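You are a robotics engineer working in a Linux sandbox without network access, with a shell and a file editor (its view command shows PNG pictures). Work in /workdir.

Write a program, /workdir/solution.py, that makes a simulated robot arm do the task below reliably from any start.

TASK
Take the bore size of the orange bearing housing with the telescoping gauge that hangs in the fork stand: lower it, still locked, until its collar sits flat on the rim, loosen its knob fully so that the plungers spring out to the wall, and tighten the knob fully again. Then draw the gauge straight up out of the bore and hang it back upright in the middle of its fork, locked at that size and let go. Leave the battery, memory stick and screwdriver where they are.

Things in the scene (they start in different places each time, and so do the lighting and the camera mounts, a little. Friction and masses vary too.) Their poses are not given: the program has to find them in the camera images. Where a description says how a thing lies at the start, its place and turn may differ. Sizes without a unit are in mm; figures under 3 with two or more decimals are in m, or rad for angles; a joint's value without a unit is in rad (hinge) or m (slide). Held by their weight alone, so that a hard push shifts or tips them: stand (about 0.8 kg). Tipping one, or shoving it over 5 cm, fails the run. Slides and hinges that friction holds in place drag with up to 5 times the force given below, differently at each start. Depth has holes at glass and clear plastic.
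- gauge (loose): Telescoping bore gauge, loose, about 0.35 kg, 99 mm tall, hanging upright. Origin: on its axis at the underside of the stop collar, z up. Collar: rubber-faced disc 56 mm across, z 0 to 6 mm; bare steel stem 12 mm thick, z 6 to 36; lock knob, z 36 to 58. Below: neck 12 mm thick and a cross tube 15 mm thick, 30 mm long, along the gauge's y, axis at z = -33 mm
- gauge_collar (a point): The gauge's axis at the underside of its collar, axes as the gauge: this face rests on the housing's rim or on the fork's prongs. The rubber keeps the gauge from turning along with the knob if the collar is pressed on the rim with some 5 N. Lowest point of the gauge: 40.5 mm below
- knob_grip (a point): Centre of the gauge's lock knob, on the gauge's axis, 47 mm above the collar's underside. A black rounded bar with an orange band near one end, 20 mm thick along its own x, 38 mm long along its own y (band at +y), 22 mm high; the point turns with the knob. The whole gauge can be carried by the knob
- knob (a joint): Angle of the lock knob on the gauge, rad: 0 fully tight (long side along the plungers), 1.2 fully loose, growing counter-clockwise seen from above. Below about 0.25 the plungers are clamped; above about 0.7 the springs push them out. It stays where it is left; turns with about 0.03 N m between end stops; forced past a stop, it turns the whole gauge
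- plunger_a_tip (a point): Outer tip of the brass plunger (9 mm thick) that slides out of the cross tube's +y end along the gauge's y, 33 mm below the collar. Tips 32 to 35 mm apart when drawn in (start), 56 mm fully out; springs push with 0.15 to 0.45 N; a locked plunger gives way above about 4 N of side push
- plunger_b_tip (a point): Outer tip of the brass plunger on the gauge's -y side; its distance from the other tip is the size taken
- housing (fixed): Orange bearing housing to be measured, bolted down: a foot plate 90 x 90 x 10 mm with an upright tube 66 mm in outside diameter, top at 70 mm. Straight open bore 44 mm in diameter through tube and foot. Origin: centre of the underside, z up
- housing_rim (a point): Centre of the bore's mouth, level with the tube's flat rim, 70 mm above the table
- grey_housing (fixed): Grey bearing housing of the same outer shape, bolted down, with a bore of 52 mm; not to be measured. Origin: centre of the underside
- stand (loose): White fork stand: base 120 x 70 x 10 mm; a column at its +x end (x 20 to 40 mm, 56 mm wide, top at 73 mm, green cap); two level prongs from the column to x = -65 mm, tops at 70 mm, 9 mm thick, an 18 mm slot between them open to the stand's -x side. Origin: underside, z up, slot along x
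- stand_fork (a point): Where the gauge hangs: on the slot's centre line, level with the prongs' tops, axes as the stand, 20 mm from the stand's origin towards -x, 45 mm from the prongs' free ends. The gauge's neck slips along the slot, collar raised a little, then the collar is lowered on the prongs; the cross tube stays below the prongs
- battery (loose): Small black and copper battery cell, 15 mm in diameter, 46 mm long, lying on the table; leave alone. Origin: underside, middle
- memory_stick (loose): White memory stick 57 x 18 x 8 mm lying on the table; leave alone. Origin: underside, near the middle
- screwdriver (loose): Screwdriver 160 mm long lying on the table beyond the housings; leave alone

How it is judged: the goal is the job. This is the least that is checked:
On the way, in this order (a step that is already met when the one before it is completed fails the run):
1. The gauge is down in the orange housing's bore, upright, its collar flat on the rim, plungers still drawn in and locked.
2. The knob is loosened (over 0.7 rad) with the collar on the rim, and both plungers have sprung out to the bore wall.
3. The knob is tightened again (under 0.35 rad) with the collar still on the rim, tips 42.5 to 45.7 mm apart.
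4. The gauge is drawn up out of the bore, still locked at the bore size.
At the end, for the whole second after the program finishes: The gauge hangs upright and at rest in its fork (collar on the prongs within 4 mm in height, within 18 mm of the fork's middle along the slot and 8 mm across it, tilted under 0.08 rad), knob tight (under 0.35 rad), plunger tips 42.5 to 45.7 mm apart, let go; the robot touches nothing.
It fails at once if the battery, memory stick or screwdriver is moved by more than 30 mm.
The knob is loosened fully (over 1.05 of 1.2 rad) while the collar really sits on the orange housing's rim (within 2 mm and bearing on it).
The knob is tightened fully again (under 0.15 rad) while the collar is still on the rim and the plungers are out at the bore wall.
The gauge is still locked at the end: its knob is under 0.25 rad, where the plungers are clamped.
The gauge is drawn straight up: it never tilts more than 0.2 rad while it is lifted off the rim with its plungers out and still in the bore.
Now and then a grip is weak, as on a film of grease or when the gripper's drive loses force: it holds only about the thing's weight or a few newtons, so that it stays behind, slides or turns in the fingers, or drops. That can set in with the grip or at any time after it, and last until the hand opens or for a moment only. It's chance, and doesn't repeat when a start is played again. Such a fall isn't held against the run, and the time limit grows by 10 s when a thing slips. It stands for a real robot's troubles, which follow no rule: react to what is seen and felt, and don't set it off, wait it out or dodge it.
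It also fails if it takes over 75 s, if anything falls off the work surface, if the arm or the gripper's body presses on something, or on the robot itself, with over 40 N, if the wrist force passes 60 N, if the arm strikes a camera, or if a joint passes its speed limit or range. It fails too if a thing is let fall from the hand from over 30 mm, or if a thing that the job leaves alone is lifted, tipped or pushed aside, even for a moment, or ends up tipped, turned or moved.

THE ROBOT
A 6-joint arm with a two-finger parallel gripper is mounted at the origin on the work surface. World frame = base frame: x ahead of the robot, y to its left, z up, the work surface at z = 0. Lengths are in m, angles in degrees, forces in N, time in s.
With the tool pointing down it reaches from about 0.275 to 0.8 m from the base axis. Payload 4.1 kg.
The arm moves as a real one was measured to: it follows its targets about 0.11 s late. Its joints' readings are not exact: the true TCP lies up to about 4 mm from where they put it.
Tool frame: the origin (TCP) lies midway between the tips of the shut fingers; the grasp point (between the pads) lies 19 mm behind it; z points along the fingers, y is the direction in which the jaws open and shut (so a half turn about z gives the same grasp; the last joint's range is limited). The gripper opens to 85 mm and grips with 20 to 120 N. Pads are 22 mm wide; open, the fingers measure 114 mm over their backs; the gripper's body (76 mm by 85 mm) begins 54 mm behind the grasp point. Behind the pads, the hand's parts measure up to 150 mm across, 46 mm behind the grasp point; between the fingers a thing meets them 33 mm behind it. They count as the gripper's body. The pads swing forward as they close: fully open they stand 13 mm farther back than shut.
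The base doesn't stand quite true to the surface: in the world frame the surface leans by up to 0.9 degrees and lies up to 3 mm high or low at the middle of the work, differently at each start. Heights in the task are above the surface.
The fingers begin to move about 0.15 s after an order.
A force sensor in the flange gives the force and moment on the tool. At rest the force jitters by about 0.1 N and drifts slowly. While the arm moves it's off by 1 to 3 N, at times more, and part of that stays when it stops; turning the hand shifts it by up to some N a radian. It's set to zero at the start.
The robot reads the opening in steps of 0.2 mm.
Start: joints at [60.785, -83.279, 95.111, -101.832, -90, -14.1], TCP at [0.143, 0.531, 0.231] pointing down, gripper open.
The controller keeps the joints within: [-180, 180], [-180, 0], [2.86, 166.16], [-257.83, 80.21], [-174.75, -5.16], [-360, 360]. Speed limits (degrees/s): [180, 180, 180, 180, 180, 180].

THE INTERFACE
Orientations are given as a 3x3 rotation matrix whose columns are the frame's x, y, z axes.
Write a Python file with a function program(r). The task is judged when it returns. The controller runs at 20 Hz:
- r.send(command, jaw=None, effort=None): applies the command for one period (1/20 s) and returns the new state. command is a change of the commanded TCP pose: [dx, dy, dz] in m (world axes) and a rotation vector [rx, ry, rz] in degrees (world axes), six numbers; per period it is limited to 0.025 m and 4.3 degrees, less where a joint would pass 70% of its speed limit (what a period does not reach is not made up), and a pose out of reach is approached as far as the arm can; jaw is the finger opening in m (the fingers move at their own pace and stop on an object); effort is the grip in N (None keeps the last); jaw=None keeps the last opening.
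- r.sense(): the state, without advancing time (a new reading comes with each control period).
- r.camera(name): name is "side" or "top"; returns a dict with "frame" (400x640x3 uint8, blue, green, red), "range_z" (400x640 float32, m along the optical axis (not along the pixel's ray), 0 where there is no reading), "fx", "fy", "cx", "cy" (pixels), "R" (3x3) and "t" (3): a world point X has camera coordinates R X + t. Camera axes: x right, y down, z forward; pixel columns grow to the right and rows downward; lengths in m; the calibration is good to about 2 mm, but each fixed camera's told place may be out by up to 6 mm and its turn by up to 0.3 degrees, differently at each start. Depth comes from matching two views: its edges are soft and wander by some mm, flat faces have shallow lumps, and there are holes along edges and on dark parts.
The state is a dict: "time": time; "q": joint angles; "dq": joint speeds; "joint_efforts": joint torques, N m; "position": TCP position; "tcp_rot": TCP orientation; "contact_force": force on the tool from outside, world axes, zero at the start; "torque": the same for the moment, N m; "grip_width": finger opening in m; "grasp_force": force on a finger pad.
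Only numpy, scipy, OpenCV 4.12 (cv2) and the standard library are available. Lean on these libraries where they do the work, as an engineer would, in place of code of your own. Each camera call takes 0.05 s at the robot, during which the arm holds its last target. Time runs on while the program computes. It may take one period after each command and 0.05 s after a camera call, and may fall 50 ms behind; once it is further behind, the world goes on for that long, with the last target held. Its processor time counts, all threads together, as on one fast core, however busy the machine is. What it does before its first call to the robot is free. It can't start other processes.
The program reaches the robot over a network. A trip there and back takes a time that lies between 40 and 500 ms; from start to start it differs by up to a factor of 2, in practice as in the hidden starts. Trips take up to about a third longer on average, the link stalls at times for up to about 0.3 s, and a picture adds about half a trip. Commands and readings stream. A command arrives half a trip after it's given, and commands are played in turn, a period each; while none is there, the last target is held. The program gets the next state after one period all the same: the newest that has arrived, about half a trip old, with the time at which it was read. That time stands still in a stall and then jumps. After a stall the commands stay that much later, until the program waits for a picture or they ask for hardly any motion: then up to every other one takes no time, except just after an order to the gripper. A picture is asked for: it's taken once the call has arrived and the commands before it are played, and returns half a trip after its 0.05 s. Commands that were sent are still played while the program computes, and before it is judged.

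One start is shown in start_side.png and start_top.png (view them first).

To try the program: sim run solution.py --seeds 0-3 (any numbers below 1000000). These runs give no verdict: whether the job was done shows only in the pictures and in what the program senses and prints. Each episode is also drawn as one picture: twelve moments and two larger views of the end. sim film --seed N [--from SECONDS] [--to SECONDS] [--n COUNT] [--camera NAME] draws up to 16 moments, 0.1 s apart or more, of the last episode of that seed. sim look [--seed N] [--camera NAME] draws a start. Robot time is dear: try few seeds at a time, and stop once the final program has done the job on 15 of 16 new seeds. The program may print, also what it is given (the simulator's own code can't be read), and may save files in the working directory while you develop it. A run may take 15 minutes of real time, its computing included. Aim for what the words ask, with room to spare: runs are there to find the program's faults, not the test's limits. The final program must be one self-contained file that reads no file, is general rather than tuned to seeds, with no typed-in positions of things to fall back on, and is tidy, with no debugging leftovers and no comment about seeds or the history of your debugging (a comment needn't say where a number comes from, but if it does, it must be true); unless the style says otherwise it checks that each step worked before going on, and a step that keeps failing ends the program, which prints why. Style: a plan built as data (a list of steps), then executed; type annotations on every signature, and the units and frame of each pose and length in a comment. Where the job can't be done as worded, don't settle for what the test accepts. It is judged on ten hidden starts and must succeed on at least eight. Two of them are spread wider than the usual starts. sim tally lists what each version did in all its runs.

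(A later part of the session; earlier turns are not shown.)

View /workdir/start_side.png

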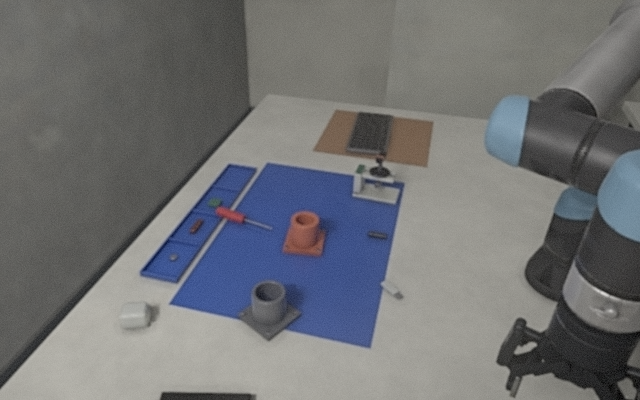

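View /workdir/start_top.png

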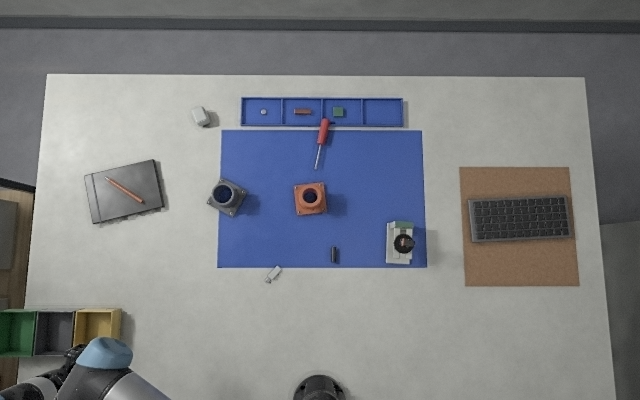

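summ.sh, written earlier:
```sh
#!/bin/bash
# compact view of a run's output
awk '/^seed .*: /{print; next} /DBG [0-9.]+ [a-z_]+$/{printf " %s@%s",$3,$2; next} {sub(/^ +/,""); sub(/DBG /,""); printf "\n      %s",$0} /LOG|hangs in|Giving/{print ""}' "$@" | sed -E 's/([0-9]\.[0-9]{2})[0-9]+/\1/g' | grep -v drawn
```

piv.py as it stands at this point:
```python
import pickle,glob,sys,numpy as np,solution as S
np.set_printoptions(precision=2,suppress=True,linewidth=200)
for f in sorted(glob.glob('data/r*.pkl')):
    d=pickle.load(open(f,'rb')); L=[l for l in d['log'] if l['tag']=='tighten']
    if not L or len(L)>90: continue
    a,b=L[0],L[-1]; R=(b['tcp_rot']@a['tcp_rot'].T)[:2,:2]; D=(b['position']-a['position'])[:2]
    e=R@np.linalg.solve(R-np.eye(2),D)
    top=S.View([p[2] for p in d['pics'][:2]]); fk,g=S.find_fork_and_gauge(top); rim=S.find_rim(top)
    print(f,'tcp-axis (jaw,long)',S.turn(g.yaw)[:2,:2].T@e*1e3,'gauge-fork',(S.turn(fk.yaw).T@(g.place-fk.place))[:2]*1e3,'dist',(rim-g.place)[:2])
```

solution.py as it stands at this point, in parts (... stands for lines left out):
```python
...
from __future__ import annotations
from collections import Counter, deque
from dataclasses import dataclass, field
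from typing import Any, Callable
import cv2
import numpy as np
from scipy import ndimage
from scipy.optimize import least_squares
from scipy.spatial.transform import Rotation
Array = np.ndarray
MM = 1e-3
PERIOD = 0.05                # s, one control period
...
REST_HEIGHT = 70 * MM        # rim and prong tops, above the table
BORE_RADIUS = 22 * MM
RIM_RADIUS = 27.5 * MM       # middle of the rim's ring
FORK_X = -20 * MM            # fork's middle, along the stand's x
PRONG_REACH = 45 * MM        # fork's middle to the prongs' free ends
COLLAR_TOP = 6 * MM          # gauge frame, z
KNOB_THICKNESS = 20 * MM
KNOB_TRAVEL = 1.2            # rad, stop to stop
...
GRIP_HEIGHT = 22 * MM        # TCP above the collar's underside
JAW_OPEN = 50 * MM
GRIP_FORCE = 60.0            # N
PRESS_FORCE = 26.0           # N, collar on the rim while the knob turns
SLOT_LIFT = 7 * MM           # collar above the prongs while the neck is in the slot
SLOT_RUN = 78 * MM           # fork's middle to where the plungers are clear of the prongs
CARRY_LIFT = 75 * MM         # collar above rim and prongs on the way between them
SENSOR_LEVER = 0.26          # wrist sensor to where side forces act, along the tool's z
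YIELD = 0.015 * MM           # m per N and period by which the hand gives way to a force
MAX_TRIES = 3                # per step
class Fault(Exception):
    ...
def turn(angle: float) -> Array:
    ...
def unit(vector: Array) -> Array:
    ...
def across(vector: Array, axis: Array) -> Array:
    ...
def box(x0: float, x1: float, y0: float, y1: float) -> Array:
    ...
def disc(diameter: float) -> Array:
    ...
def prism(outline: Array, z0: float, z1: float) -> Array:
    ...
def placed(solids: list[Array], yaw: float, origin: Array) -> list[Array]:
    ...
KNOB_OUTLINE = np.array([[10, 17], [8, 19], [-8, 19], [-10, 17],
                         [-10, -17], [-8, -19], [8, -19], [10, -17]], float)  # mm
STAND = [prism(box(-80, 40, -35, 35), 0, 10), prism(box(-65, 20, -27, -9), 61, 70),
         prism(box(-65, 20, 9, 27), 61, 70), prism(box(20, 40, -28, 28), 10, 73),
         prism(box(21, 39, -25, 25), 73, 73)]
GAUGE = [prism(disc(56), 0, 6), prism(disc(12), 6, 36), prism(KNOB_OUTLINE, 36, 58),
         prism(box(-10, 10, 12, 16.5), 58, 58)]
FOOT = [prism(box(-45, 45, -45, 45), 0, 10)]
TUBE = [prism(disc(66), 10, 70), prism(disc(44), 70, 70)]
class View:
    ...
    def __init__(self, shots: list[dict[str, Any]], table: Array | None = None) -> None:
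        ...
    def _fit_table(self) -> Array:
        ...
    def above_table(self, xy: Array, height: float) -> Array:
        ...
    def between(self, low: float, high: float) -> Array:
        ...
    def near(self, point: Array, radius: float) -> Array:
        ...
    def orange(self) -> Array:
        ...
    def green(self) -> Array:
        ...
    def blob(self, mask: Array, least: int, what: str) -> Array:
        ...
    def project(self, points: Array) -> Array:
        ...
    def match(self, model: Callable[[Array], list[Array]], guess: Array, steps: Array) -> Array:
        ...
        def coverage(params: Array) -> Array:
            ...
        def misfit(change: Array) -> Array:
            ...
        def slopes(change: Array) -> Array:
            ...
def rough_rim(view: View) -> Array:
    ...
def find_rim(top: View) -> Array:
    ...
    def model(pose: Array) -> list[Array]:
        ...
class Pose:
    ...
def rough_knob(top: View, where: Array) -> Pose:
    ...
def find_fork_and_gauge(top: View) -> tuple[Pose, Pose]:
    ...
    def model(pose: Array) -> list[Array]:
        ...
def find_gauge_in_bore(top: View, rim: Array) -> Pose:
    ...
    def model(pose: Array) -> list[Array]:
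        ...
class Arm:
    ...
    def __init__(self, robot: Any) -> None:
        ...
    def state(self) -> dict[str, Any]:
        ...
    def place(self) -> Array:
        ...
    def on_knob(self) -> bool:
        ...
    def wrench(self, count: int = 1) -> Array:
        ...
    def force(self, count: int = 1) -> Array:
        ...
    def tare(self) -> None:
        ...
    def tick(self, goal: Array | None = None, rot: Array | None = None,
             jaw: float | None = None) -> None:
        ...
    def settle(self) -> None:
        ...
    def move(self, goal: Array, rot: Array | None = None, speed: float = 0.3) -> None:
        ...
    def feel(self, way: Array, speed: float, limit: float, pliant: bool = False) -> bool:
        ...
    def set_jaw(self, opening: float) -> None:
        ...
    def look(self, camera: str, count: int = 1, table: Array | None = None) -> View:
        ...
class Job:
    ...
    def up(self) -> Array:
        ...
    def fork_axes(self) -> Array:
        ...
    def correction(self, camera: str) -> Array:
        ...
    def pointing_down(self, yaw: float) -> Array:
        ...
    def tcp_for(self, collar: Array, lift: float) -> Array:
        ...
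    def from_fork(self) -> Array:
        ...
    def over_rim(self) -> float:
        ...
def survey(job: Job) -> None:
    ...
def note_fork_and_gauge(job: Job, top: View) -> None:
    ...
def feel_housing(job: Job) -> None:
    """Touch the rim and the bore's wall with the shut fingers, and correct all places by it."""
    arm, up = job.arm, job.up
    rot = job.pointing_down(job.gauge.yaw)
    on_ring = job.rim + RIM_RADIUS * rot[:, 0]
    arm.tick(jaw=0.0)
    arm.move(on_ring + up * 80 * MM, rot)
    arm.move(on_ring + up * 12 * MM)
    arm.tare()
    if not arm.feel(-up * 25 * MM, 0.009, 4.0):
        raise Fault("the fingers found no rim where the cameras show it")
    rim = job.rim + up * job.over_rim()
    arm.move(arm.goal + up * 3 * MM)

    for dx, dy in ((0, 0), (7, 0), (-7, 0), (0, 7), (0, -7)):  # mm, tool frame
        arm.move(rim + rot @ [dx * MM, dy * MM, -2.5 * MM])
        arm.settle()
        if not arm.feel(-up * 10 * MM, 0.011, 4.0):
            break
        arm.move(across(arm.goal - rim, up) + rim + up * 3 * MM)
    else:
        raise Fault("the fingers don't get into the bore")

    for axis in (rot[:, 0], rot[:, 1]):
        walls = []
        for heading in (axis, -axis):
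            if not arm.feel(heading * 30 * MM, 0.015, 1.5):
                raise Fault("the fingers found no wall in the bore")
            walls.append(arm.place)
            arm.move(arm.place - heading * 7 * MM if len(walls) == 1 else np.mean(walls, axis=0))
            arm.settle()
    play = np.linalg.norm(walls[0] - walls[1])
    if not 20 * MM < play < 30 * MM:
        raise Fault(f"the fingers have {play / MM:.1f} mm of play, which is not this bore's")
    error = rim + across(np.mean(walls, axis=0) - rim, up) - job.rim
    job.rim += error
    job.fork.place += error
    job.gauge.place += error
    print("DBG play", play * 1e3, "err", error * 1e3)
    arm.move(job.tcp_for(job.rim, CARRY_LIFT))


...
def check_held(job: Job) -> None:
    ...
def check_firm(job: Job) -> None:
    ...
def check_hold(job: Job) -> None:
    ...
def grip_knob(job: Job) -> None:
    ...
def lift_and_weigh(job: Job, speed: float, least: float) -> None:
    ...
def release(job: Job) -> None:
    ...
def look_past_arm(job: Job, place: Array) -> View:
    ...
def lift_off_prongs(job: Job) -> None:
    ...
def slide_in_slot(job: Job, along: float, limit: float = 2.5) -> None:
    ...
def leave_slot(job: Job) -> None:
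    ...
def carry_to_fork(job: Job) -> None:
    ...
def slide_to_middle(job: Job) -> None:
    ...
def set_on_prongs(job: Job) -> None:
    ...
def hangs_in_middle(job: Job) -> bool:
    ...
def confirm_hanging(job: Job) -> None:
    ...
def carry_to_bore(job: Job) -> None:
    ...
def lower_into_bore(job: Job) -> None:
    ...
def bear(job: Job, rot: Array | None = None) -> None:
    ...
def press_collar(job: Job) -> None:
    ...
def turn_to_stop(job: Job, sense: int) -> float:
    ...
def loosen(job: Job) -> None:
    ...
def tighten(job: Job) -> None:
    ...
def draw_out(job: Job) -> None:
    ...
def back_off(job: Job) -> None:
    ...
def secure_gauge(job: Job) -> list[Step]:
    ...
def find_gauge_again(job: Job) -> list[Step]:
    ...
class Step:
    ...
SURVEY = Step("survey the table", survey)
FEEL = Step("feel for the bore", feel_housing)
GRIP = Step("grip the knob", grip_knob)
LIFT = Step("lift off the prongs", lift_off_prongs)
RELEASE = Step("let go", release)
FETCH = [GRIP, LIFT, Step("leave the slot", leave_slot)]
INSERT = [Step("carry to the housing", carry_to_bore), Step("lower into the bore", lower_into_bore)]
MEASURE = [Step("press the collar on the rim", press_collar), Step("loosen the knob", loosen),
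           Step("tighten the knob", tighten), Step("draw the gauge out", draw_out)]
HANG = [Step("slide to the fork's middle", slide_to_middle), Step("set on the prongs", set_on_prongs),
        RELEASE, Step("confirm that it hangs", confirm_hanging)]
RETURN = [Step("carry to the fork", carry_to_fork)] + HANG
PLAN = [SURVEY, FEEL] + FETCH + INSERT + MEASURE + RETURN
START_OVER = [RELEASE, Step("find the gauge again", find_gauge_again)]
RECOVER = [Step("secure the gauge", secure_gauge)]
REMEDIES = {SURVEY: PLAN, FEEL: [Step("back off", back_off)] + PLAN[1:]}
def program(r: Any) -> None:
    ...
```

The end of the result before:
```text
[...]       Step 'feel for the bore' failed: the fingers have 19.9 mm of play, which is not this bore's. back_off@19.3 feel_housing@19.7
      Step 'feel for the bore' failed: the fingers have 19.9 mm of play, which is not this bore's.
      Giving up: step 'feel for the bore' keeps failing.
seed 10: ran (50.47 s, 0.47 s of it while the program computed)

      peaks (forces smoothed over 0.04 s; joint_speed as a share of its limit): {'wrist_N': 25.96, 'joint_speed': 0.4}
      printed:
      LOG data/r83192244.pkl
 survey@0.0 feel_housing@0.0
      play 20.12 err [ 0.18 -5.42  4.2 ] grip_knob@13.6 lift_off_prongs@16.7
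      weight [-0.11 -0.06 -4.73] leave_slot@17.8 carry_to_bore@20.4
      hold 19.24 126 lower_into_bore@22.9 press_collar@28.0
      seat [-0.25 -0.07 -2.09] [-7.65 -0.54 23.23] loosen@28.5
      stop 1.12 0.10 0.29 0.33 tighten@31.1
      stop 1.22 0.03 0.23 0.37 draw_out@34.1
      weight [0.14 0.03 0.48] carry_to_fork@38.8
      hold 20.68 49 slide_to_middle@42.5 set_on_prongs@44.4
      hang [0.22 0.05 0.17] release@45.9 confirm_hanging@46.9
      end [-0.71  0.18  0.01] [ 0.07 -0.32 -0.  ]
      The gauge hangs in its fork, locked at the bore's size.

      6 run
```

```bash
cd /workdir; python3 - <<'E'
import pickle,numpy as np
np.set_printoptions(precision=2,suppress=True,linewidth=200)
for f in ('data/r74145596.pkl','data/r74176129.pkl','data/r81130126.pkl','data/r81130067.pkl'):
    print(f); prev=False
    for l in pickle.load(open(f,'rb'))['log']:
        F=np.r_[np.array([-l['torque'][1],l['torque'][0]])/.26]
        on=l['tag']=='feel_housing' and np.abs(F).max()>1.5
        if on and not prev: print(round(l['time'],2),l['position']*1e3,F,l['contact_force'],l['torque'][2].round(3),l['grip_width'],l['grasp_force'])
        prev=on
E
python3 piv.py | tail -4; python3 pl.py data/r81130126.pkl 26 39
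```

View /workdir/v.png

```text
data/r74145596.pkl
4.62 [616.64 211.45  72.41] [-5.41 -1.14] [-5.98 -1.65 10.29] 0.008 -0.0 5.2897174268218805
7.32 [615.03 193.84  65.78] [-1.52 -6.34] [-2.09 -6.96 -0.31] -0.028 0.0 2.809112259401445
9.12 [613.11 172.78  65.83] [1.   5.59] [ 1.07  5.66 -1.71] 0.053 0.0 2.4765190770995105
10.97 [626.92 182.08  65.97] [-9.46 -0.3 ] [-10.17  -0.19   4.82] 0.01 -0.0 4.0425219127610035
13.12 [600.7  184.56  65.6 ] [ 6.42 -0.33] [ 5.79 -0.42 -3.91] 0.013 -0.0 2.5189685119403293
data/r74176129.pkl
4.69 [554.53 -81.5   72.22] [-3.75  1.57] [-2.32  3.81  8.65] -0.037 -0.0 4.046619072323665
7.14 [ 562.41 -102.51   65.59] [ 2.8 -5.5] [ 4.28 -3.37 -1.59] -0.043 0.0 2.665374227799475
8.94 [ 569.79 -122.15   65.53] [-1.42  4.03] [-0.51  6.49  0.96] -0.016 0.0 1.9400453479101998
10.59 [ 575.18 -108.95   65.47] [-2.86 -0.81] [-1.25  1.68  2.37] -0.015 -0.0 1.405539011611836
10.84 [ 575.42 -108.9    65.63] [1.53 0.48] [3.5  3.4  1.34] -0.047 0.0 0.647739238338545
12.59 [ 553.35 -117.38   65.94] [5.98 1.44] [ 7.84  4.94 -0.65] -0.017 -0.0 2.2015363827813417
data/r81130126.pkl
4.26 [423.   358.45  72.25] [-5.78 -3.41] [-3.66 -2.92 13.09] 0.034 -0.0 6.487427217070945
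7.11 [425.35 342.86  64.68] [ 0.04 -1.65] [ 2.34 -1.59  0.14] 0.042 0.0 0.764208340588084
8.86 [428.61 322.45  64.66] [-0.3   2.16] [1.65 3.28 0.28] 0.016 0.0 0.9463952892352268
10.41 [436.84 334.17  64.43] [-6.64 -1.6 ] [-5.   -1.83  1.98] 0.013 -0.0 3.1893324467819184
12.11 [417.44 331.1   64.52] [6.3  1.25] [ 8.1   1.01 -2.27] 0.042 -0.0 2.3792789985600393
data/r81130067.pkl
4.11 [492.83 351.95  76.02] [-5.43 -3.27] [-4.1  -3.6  12.75] 0.034 0.0 5.871433374413755
6.71 [481.54 333.91  68.17] [-0.83 -1.99] [ 0.67 -2.77  0.55] 0.084 0.0 0.9359101380687207
8.46 [470.93 316.89  67.81] [4.15 5.9 ] [ 5.3   6.23 -2.76] -0.081 0.0 3.04761549574323
10.11 [485.8  319.52  67.85] [-3.34  2.19] [-1.98  2.27 -0.28] 0.011 -0.0 1.8272251655434957
11.81 [469.38 329.7   67.92] [ 3.95 -2.48] [ 3.91 -3.13 -1.77] 0.022 -0.0 1.6632010689136223
data/r81130054.pkl tcp-axis (jaw,long) [-0.09 -1.58] gauge-fork [-1.53 -1.63] dist [0.24 0.16]
data/r81130067.pkl tcp-axis (jaw,long) [ 0.02 -2.78] gauge-fork [-3.5  -2.67] dist [-0.01  0.45]
data/r81130126.pkl tcp-axis (jaw,long) [-0.11  0.25] gauge-fork [ 2.99 -1.68] dist [-0.05  0.47]
data/r83192244.pkl tcp-axis (jaw,long) [-0.07 -0.51] gauge-fork [ 0.34 -2.76] dist [0.07 0.44]
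```

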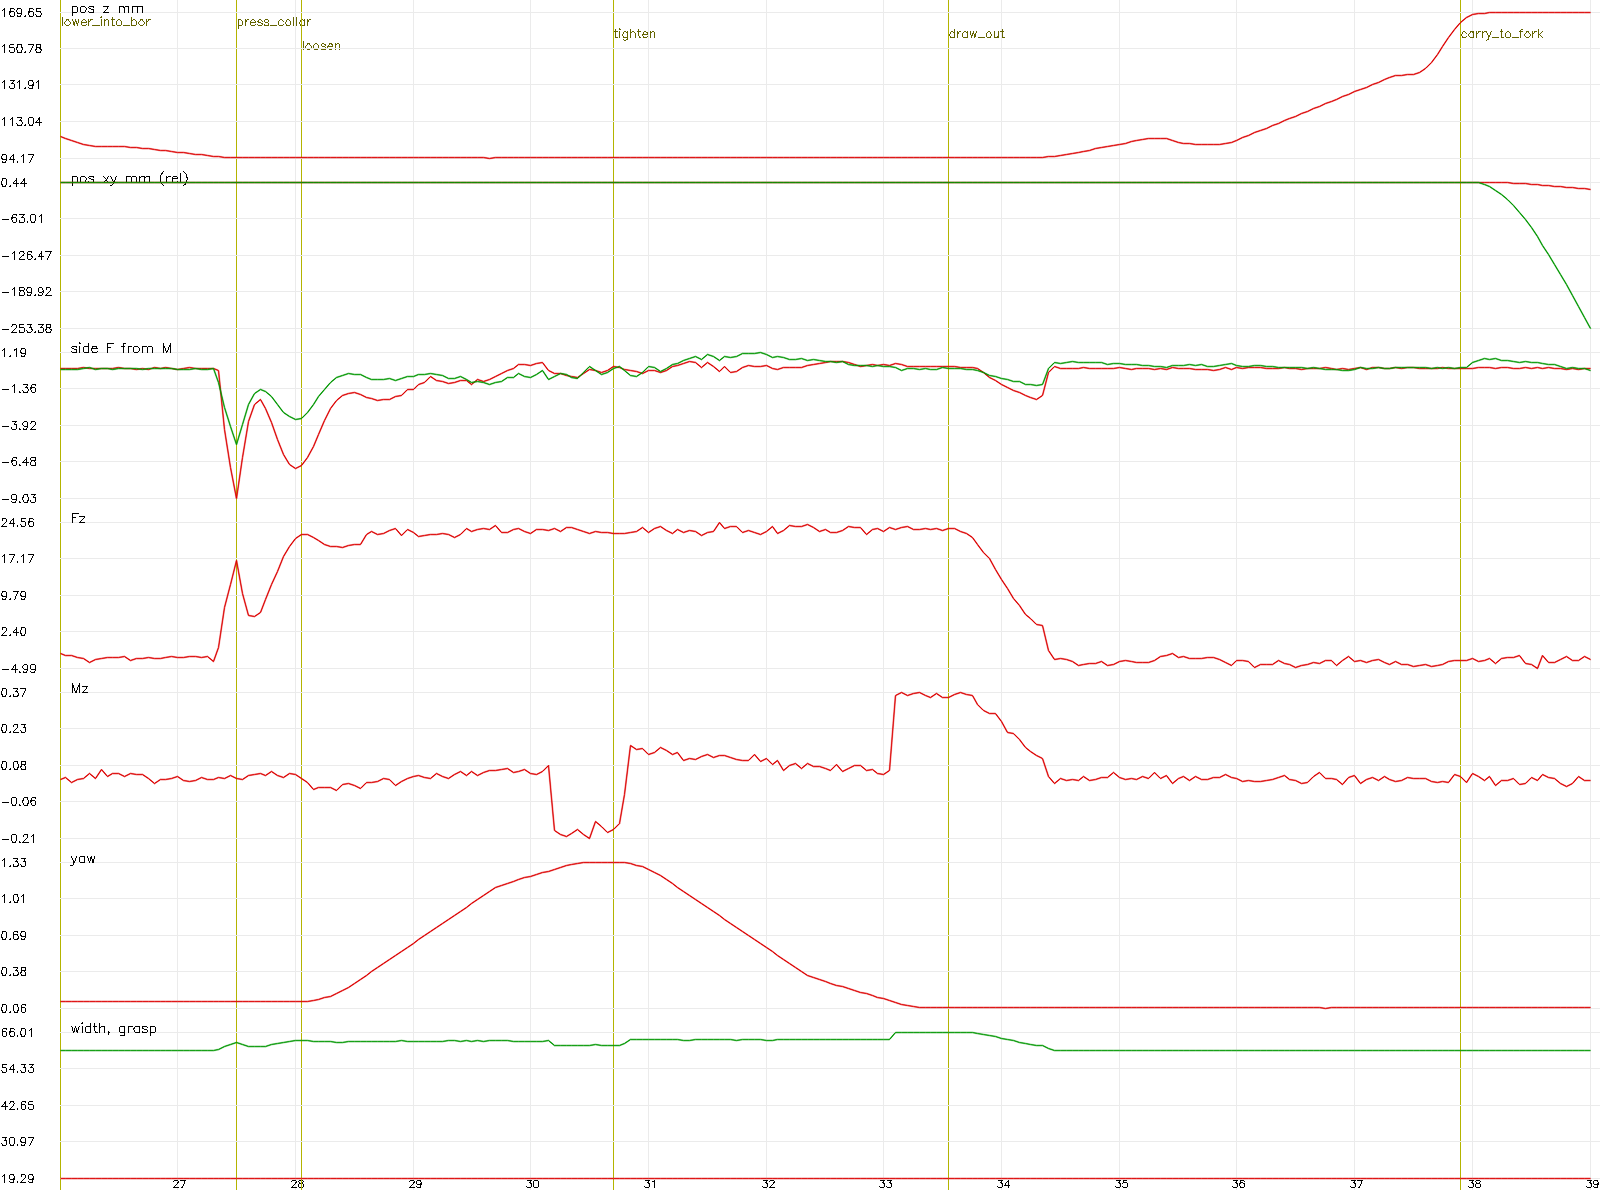

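```bash
cd /workdir; sed -i 's/arm.feel(-up \* 10 \* MM, 0.011, 4.0)/arm.feel(-up * 13 * MM, 0.011, 4.0)/; s/if not 20 \* MM < play < 30 \* MM/if not 15 * MM < play < 28 * MM/' solution.py
cat > inj.py <<'E'

_send=_Proxy.send
def _isend(s,c,jaw=None,effort=None):
    st=s.__dict__.setdefault('inj',dict(n=0,on=False,done=False,k=0))
    tag,delay,dur,gap=INJ
    if not st['done'] and not st['on'] and s.tag==tag:
        st['n']+=1
        if st['n']>delay: st['on']=True; jaw=gap; print('DBG inject')
    elif st['on']:
        st['k']+=1
        if jaw is not None and jaw>0.03: st.update(on=False,done=True)
        elif st['k']>=dur: st.update(on=False,done=True); jaw=0.0
    out=_send(s,c,jaw,effort)
    return dict(out,grasp_force=60.0) if st['on'] else out
_Proxy.send=_isend
E
cat > ri.sh <<'E'
#!/bin/bash
# name seed tag delay dur gap
{ cat solution.py wrap.py; echo "INJ=('$3',$4,$5,$6)"; cat inj.py; } > dev_$1.py; sim run dev_$1.py --seeds $2 > out_$1.txt; ./summ.sh out_$1.txt
E
chmod +x ri.sh
./ri.sh A 6 lift_off_prongs 0 999 0.0203; ./ri.sh C 9 loosen 20 999 0.0203; ./ri.sh D 11 draw_out 8 999 0.0203;  ./ri.sh E 12 carry_to_bore 18 10 0.03
```

```text
seed 6: ran (58.44 s, 0.49 s of it while the program computed)

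      peaks (forces smoothed over 0.04 s; joint_speed as a share of its limit): {'wrist_N': 22.76, 'joint_speed': 0.28}
      printed:
      LOG data/r86253960.pkl
 survey@0.0 feel_housing@0.0
      play 17.50 err [ 2.43 -3.17 -0.75] grip_knob@14.1 lift_off_prongs@16.9
      inject
      weight [-0.15  0.11 -0.92]
      Step 'lift off the prongs' failed: the gauge stayed behind. secure_gauge@18.2 release@19.3 find_gauge_again@20.4 grip_knob@22.0 lift_off_prongs@25.1
      weight [-0.15  0.08 -3.96] leave_slot@26.2 carry_to_bore@28.9
      hold 24.31 157 lower_into_bore@31.1 press_collar@35.6
      seat [-0.28 -0.13  1.57] [-4.63 -0.3  22.78] loosen@36.4
      stop 1.20 -0.01 0.12 0.32 tighten@39.2
      stop 1.22 0.03 0.14 0.43 draw_out@42.1
      weight [0.18 0.11 0.38] carry_to_fork@47.1
      hold 23.63 85 slide_to_middle@50.6 set_on_prongs@52.5
      hang [ 0.26 -0.02  0.03] release@54.0 confirm_hanging@55.0
      end [ 0.9  -0.07 -0.01] [ 2.67 -1.03 -0.02]
      The gauge hangs in its fork, locked at the bore's size.

      1 run
seed 9: ran (51.76 s, 0.35 s of it while the program computed)

      peaks (forces smoothed over 0.04 s; joint_speed as a share of its limit): {'wrist_N': 29.5, 'joint_speed': 0.54}
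      printed:
      LOG data/r88482342.pkl
 survey@0.0 feel_housing@0.0
      play 17.60 err [-5.51 -5.86  5.91] grip_knob@10.3 lift_off_prongs@13.2
      weight [-0.03 -0.02 -4.61] leave_slot@14.3 carry_to_bore@16.8
      hold 22.20 213 lower_into_bore@19.1 press_collar@23.8
      seat [-0.12 -0.06  0.41] [-8.06 -2.22 23.73] loosen@24.3
      inject
      Step 'loosen the knob' failed: the fingers slide down the knob. secure_gauge@26.0 release@26.5 find_gauge_again@27.5 grip_knob@29.0 press_collar@32.0
      seat [-1.51 -0.44 -0.1 ] [-8.66  0.73 24.71] loosen@32.4
      stop 0.29 0.02 0.20 0.36 tighten@33.5
      stop 1.22 0.02 0.18 0.40 draw_out@36.4
      weight [-0.04  0.07 -3.95] carry_to_fork@40.7
      hold 25.16 63 slide_to_middle@44.2 set_on_prongs@46.0
      hang [ 0.22  0.05 -0.22] release@47.5 confirm_hanging@48.5
      end [-0.35 -0.07  0.01] [-0.29 -0.75  0.01]
      The gauge hangs in its fork, locked at the bore's size.

      1 run
seed 11: ran (68.11 s, 0.42 s of it while the program computed)

      peaks (forces smoothed over 0.04 s; joint_speed as a share of its limit): {'wrist_N': 29.16, 'joint_speed': 0.28}
      printed:
      LOG data/r90515049.pkl
 survey@0.0 feel_housing@0.0
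      play 17.56 err [ 0.84 -2.01 -2.58] grip_knob@15.3 lift_off_prongs@18.1
      weight [ 0.01 -0.01 -2.68] leave_slot@19.3 carry_to_bore@21.9
      hold 25.80 116 lower_into_bore@24.3 press_collar@28.9
      seat [-0.34  0.03  1.55] [-8.84  1.05 23.4 ] loosen@29.5
      stop 1.19 0.06 0.25 0.42 tighten@32.3
      stop 1.22 0.03 0.25 0.42 draw_out@35.2
      inject
      weight [-0.09  0.01  2.44]
      Step 'draw the gauge out' failed: the gauge stayed behind. secure_gauge@37.7 release@38.9 find_gauge_again@40.0 grip_knob@41.7 press_collar@45.1
      seat [-1.65 -2.59 -0.42] [-12.46   1.09  23.6 ] loosen@45.6
      stop 1.18 0.07 0.32 0.48 tighten@48.4
      stop 1.24 0.03 0.31 0.45 draw_out@51.3
      weight [ 0.29  0.23 -3.79] carry_to_fork@56.0
      hold 21.82 74 slide_to_middle@59.6 set_on_prongs@61.6
      hang [ 0.37 -0.28 -1.87] release@63.5 confirm_hanging@64.6
      end [ 0.39 -0.15  0.  ] [1.56 0.71 0.  ]
      The gauge hangs in its fork, locked at the bore's size.

      1 run
seed 12: ran (29.84 s, 0.24 s of it while the program computed)

      peaks (forces smoothed over 0.04 s; joint_speed as a share of its limit): {'wrist_N': 21.91, 'joint_speed': 0.29}
      printed:
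      LOG data/r93249160.pkl
 survey@0.0 feel_housing@0.0
      play 17.40 err [-2.82 -6.56  2.26] grip_knob@13.4 lift_off_prongs@16.1
      weight [ 0.03 -0.13 -4.19] leave_slot@17.2 carry_to_bore@19.6
      inject
      Step 'carry to the housing' failed: the knob is not between the fingers. secure_gauge@21.8 release@21.9 find_gauge_again@22.4
      Step 'find the gauge again' failed: the upright gauge is not to be seen. secure_gauge@24.0 release@24.4 find_gauge_again@24.5
      Step 'find the gauge again' failed: the upright gauge is not to be seen. secure_gauge@26.1 release@26.5 find_gauge_again@26.6
      Step 'find the gauge again' failed: the upright gauge is not to be seen.
      Giving up: step 'find the gauge again' keeps failing.

      1 run
```

View /workdir/pics/film_34_12.png

```bash
cd /workdir; ls -t pics | head -3; cat solution.py wrap.py > dev.py && sim run dev.py --seeds 20-27 > out.txt; ./summ.sh out.txt | grep -E "^seed|peaks|Step|slid|Giving|hangs|play|LOG"
```

```text
The path /workdir/pics/film_34_12.png does not exist. Please provide a valid path.
```

```text
film_36_12.png
film_35_11.png
film_34_9.png
seed 20: ran (51.75 s, 0.27 s of it while the program computed)
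      peaks (forces smoothed over 0.04 s; joint_speed as a share of its limit): {'wrist_N': 29.33, 'joint_speed': 0.43}
      LOG data/r95062730.pkl
      play 17.70 err [-1.83  2.27 -0.88] grip_knob@15.1 lift_off_prongs@17.9
      hold 21.54 77 slide_to_middle@43.5 set_on_prongs@45.6
      The gauge hangs in its fork, locked at the bore's size.
seed 21: ran (50.8 s, 0.28 s of it while the program computed)
      peaks (forces smoothed over 0.04 s; joint_speed as a share of its limit): {'wrist_N': 22.53, 'joint_speed': 0.28}
      LOG data/r95062871.pkl
      play 17.47 err [-1.08 -3.69  1.87] grip_knob@13.4 lift_off_prongs@17.0
      hold 17.63 52 slide_to_middle@43.2 set_on_prongs@44.9
      The gauge hangs in its fork, locked at the bore's size.
seed 22: ran (50.66 s, 0.36 s of it while the program computed)
      peaks (forces smoothed over 0.04 s; joint_speed as a share of its limit): {'wrist_N': 33.15, 'joint_speed': 0.49}
      LOG data/r95062845.pkl
      play 17.72 err [ 2.02 -1.27  0.37] grip_knob@14.4 lift_off_prongs@17.5
      hold 22.97 44 slide_to_middle@42.8 set_on_prongs@44.6
      The gauge hangs in its fork, locked at the bore's size.
seed 23: ran (53.14 s, 0.45 s of it while the program computed)
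      peaks (forces smoothed over 0.04 s; joint_speed as a share of its limit): {'wrist_N': 26.77, 'joint_speed': 0.28}
      LOG data/r95062507.pkl
      play 17.38 err [0.43 0.6  3.69] grip_knob@15.6 lift_off_prongs@18.6
      hold 21.90 44 slide_to_middle@44.8 set_on_prongs@46.9
      The gauge hangs in its fork, locked at the bore's size.
seed 24: ran (51.28 s, 0.28 s of it while the program computed)
      peaks (forces smoothed over 0.04 s; joint_speed as a share of its limit): {'wrist_N': 24.9, 'joint_speed': 0.27}
      LOG data/r96789144.pkl
      play 17.35 err [ 1.66 -3.8   1.22] grip_knob@13.4 lift_off_prongs@17.0
      hold 19.23 46 slide_to_middle@43.1 set_on_prongs@44.9
      The gauge hangs in its fork, locked at the bore's size.
seed 25: ran (50.38 s, 0.31 s of it while the program computed)
      peaks (forces smoothed over 0.04 s; joint_speed as a share of its limit): {'wrist_N': 22.48, 'joint_speed': 0.34}
      LOG data/r96850229.pkl
      play 17.52 err [ 3.75 -3.77  2.96] grip_knob@13.3 lift_off_prongs@16.8
      hold 22.94 71 slide_to_middle@42.8 set_on_prongs@44.5
      The gauge hangs in its fork, locked at the bore's size.
seed 26: ran (48.04 s, 0.43 s of it while the program computed)
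      peaks (forces smoothed over 0.04 s; joint_speed as a share of its limit): {'wrist_N': 24.58, 'joint_speed': 0.33}
      LOG data/r96901700.pkl
      play 17.40 err [ 1.45 -3.54  2.59] grip_knob@13.9 lift_off_prongs@16.4
      hold 24.22 51 slide_to_middle@40.4 set_on_prongs@42.1
      The gauge hangs in its fork, locked at the bore's size.
seed 27: ran (49.51 s, 0.4 s of it while the program computed)
      peaks (forces smoothed over 0.04 s; joint_speed as a share of its limit): {'wrist_N': 26.92, 'joint_speed': 0.31}
      LOG data/r97093007.pkl
      play 17.53 err [-0.47 -0.17  2.71] grip_knob@13.8 lift_off_prongs@16.8
      hold 23.48 43 slide_to_middle@41.9 set_on_prongs@43.6
      The gauge hangs in its fork, locked at the bore's size.
```

View /workdir/pics/film_36_12.png

```bash
cd /workdir; python3 - <<'E'
import pickle,glob,numpy as np
for f in sorted(glob.glob('data/r*.pkl')):
    L=[l for l in pickle.load(open(f,'rb'))['log'] if l['tag'] in('lift_off_prongs','leave_slot','carry_to_bore','lower_into_bore','press_collar','loosen','tighten','draw_out','carry_to_fork','slide_to_middle')]
    if len(L)>300: g=np.array([l['grasp_force'] for l in L]); w=np.array([l['grip_width'] for l in L]); print(f,g.min().round(1),g.max().round(1),(w.min()*1e3).round(1),(w.max()*1e3).round(1))
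E
python3 piv.py | tail -9; grep -E "hold|seat|stop|hang |end" out.txt | sed -E 's/([0-9]\.[0-9]{2})[0-9]+/\1/g' | tr -s ' ' | sed 's/DBG//' | paste - - - - - - -
```

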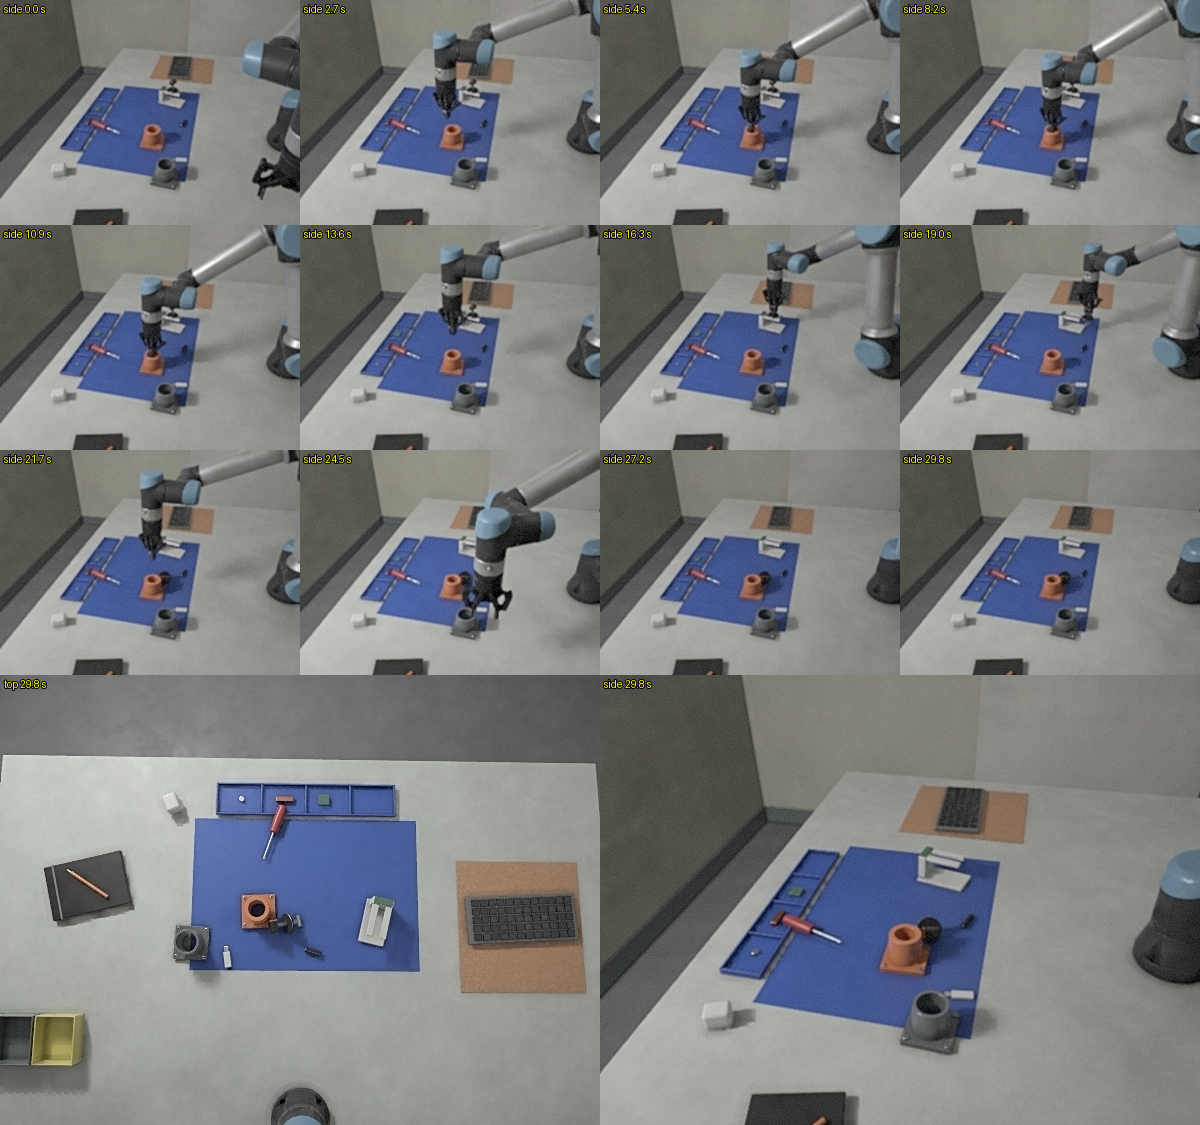

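```text
data/r71270686.pkl 61.2 64.2 19.3 19.3
data/r81130054.pkl 57.7 64.3 19.3 19.5
data/r81130067.pkl 55.4 63.2 19.5 19.6
data/r81130126.pkl 60.1 66.0 19.3 19.3
data/r83192244.pkl 60.1 65.4 19.3 19.3
data/r86253960.pkl 0.0 64.7 19.3 20.4
data/r88482342.pkl 1.5 65.8 19.3 20.4
data/r90515049.pkl 0.0 67.6 19.3 20.4
data/r95062507.pkl 62.4 66.6 19.3 19.3
data/r95062730.pkl 61.1 65.7 19.3 19.3
data/r95062845.pkl 60.5 64.7 19.3 19.3
data/r95062871.pkl 60.5 64.9 19.3 19.3
data/r96789144.pkl 58.5 62.2 19.3 19.3
data/r96850229.pkl 60.5 68.0 19.3 19.3
data/r96901700.pkl 59.7 65.5 19.3 19.3
data/r97093007.pkl 58.9 62.8 19.3 19.3
data/r88482342.pkl tcp-axis (jaw,long) [-0.12  0.11] gauge-fork [ 1.83 -0.42] dist [0.   0.38]
data/r95062507.pkl tcp-axis (jaw,long) [-0.35 -1.4 ] gauge-fork [ 1.1  -0.73] dist [0.19 0.3 ]
data/r95062730.pkl tcp-axis (jaw,long) [0.05 1.39] gauge-fork [-0.82 -2.05] dist [0.07 0.32]
data/r95062845.pkl tcp-axis (jaw,long) [0.08 1.56] gauge-fork [-0.52 -3.53] dist [0.06 0.43]
data/r95062871.pkl tcp-axis (jaw,long) [-0.04  0.06] gauge-fork [1.64 0.12] dist [0.05 0.61]
data/r96789144.pkl tcp-axis (jaw,long) [0.12 1.4 ] gauge-fork [-0.   -2.74] dist [-0.01  0.6 ]
data/r96850229.pkl tcp-axis (jaw,long) [0.06 0.68] gauge-fork [-2.51 -2.02] dist [0.21 0.55]
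data/r96901700.pkl tcp-axis (jaw,long) [-0.03 -0.54] gauge-fork [ 2.38 -1.39] dist [0.01 0.2 ]
data/r97093007.pkl tcp-axis (jaw,long) [-0.03  0.31] gauge-fork [ 2.8  -1.74] dist [0.04 0.41]
  hold 24.58 159	  seat [-0.31 -0.02 1.85] [-8.6 -0.42 23.47]	  stop 1.21 0.01 0.16 0.35	  stop 1.22 0.02 0.15 0.39	  hold 21.54 77	  hang [ 0.29 -0.06 -0.02]	  end [0.9 0. 0.01] [-0.61 0.12 -0.01]
  hold 20.01 241	  seat [-0.41 -0.22 -2.52] [-2.29 -0.47 22.53]	  stop 1.19 0.05 0.20 0.32	  stop 1.22 0.02 0.21 0.35	  hold 17.63 52	  hang [ 0.25 -0.01 0.1 ]	  end [ 0.08 -0.02 0. ] [-0.3 0.09 0. ]
  hold 21.50 118	  seat [-0.15 0. -1.36] [-8.64 0.74 25.79]	  stop 1.14 0.04 0.28 0.29	  stop 1.23 0.05 0.27 0.36	  hold 22.97 44	  hang [0.24 0.01 0.09]	  end [-0.34 0. 0. ] [-0.53 -0.28 0. ]
  hold 25.69 106	  seat [-0.22 -0.01 0.22] [-7.24 1.26 23.58]	  stop 1.10 0.14 0.29 0.52	  stop 1.22 0.00 0.25 0.38	  hold 21.90 44	  hang [ 0.29 -0.02 0.1 ]	  end [-0.15 0.05 -0. ] [-0.6 0.15 -0.01]
  hold 20.03 223	  seat [-0.25 -0.2 -1.84] [-7.83 -3.24 22.8 ]	  stop 1.14 0.04 0.25 0.38	  stop 1.22 0.03 0.16 0.43	  hold 19.23 46	  hang [0.19 0.03 0.06]	  end [ 0.17 -0. -0.01] [ 0.06 -0.26 -0. ]
  hold 24.90 216	  seat [-0.57 0.08 1.72] [-1.79 0.15 22.47]	  stop 1.17 0.05 0.32 0.40	  stop 1.23 0.04 0.32 0.41	  hold 22.94 71	  hang [ 0.15 -0.02 0.14]	  end [-0.15 0.02 0. ] [ 1.85 -0.07 -0.02]
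  hold 23.09 126	  seat [-0.08 -0.06 -0.79] [-6.97 1.37 22.5 ]	  stop 1.19 0.01 0.15 0.22	  stop 1.22 0.02 0.18 0.33	  hold 24.22 51	  hang [0.19 0.01 0.14]	  end [-1.45 -0.22 0. ] [-0.19 0.41 -0. ]
  hold 23.74 137	  seat [-0.05 -0.12 1.31] [-9.21 0.14 24.6 ]	  stop 1.21 0.03 0.17 0.31	  stop 1.22 0.02 0.16 0.29	  hold 23.48 43	  hang [ 0.22 -0.03 0.07]	  end [ 0.27 -0.04 0.01] [ 0.34 -0.14 0. ]
```

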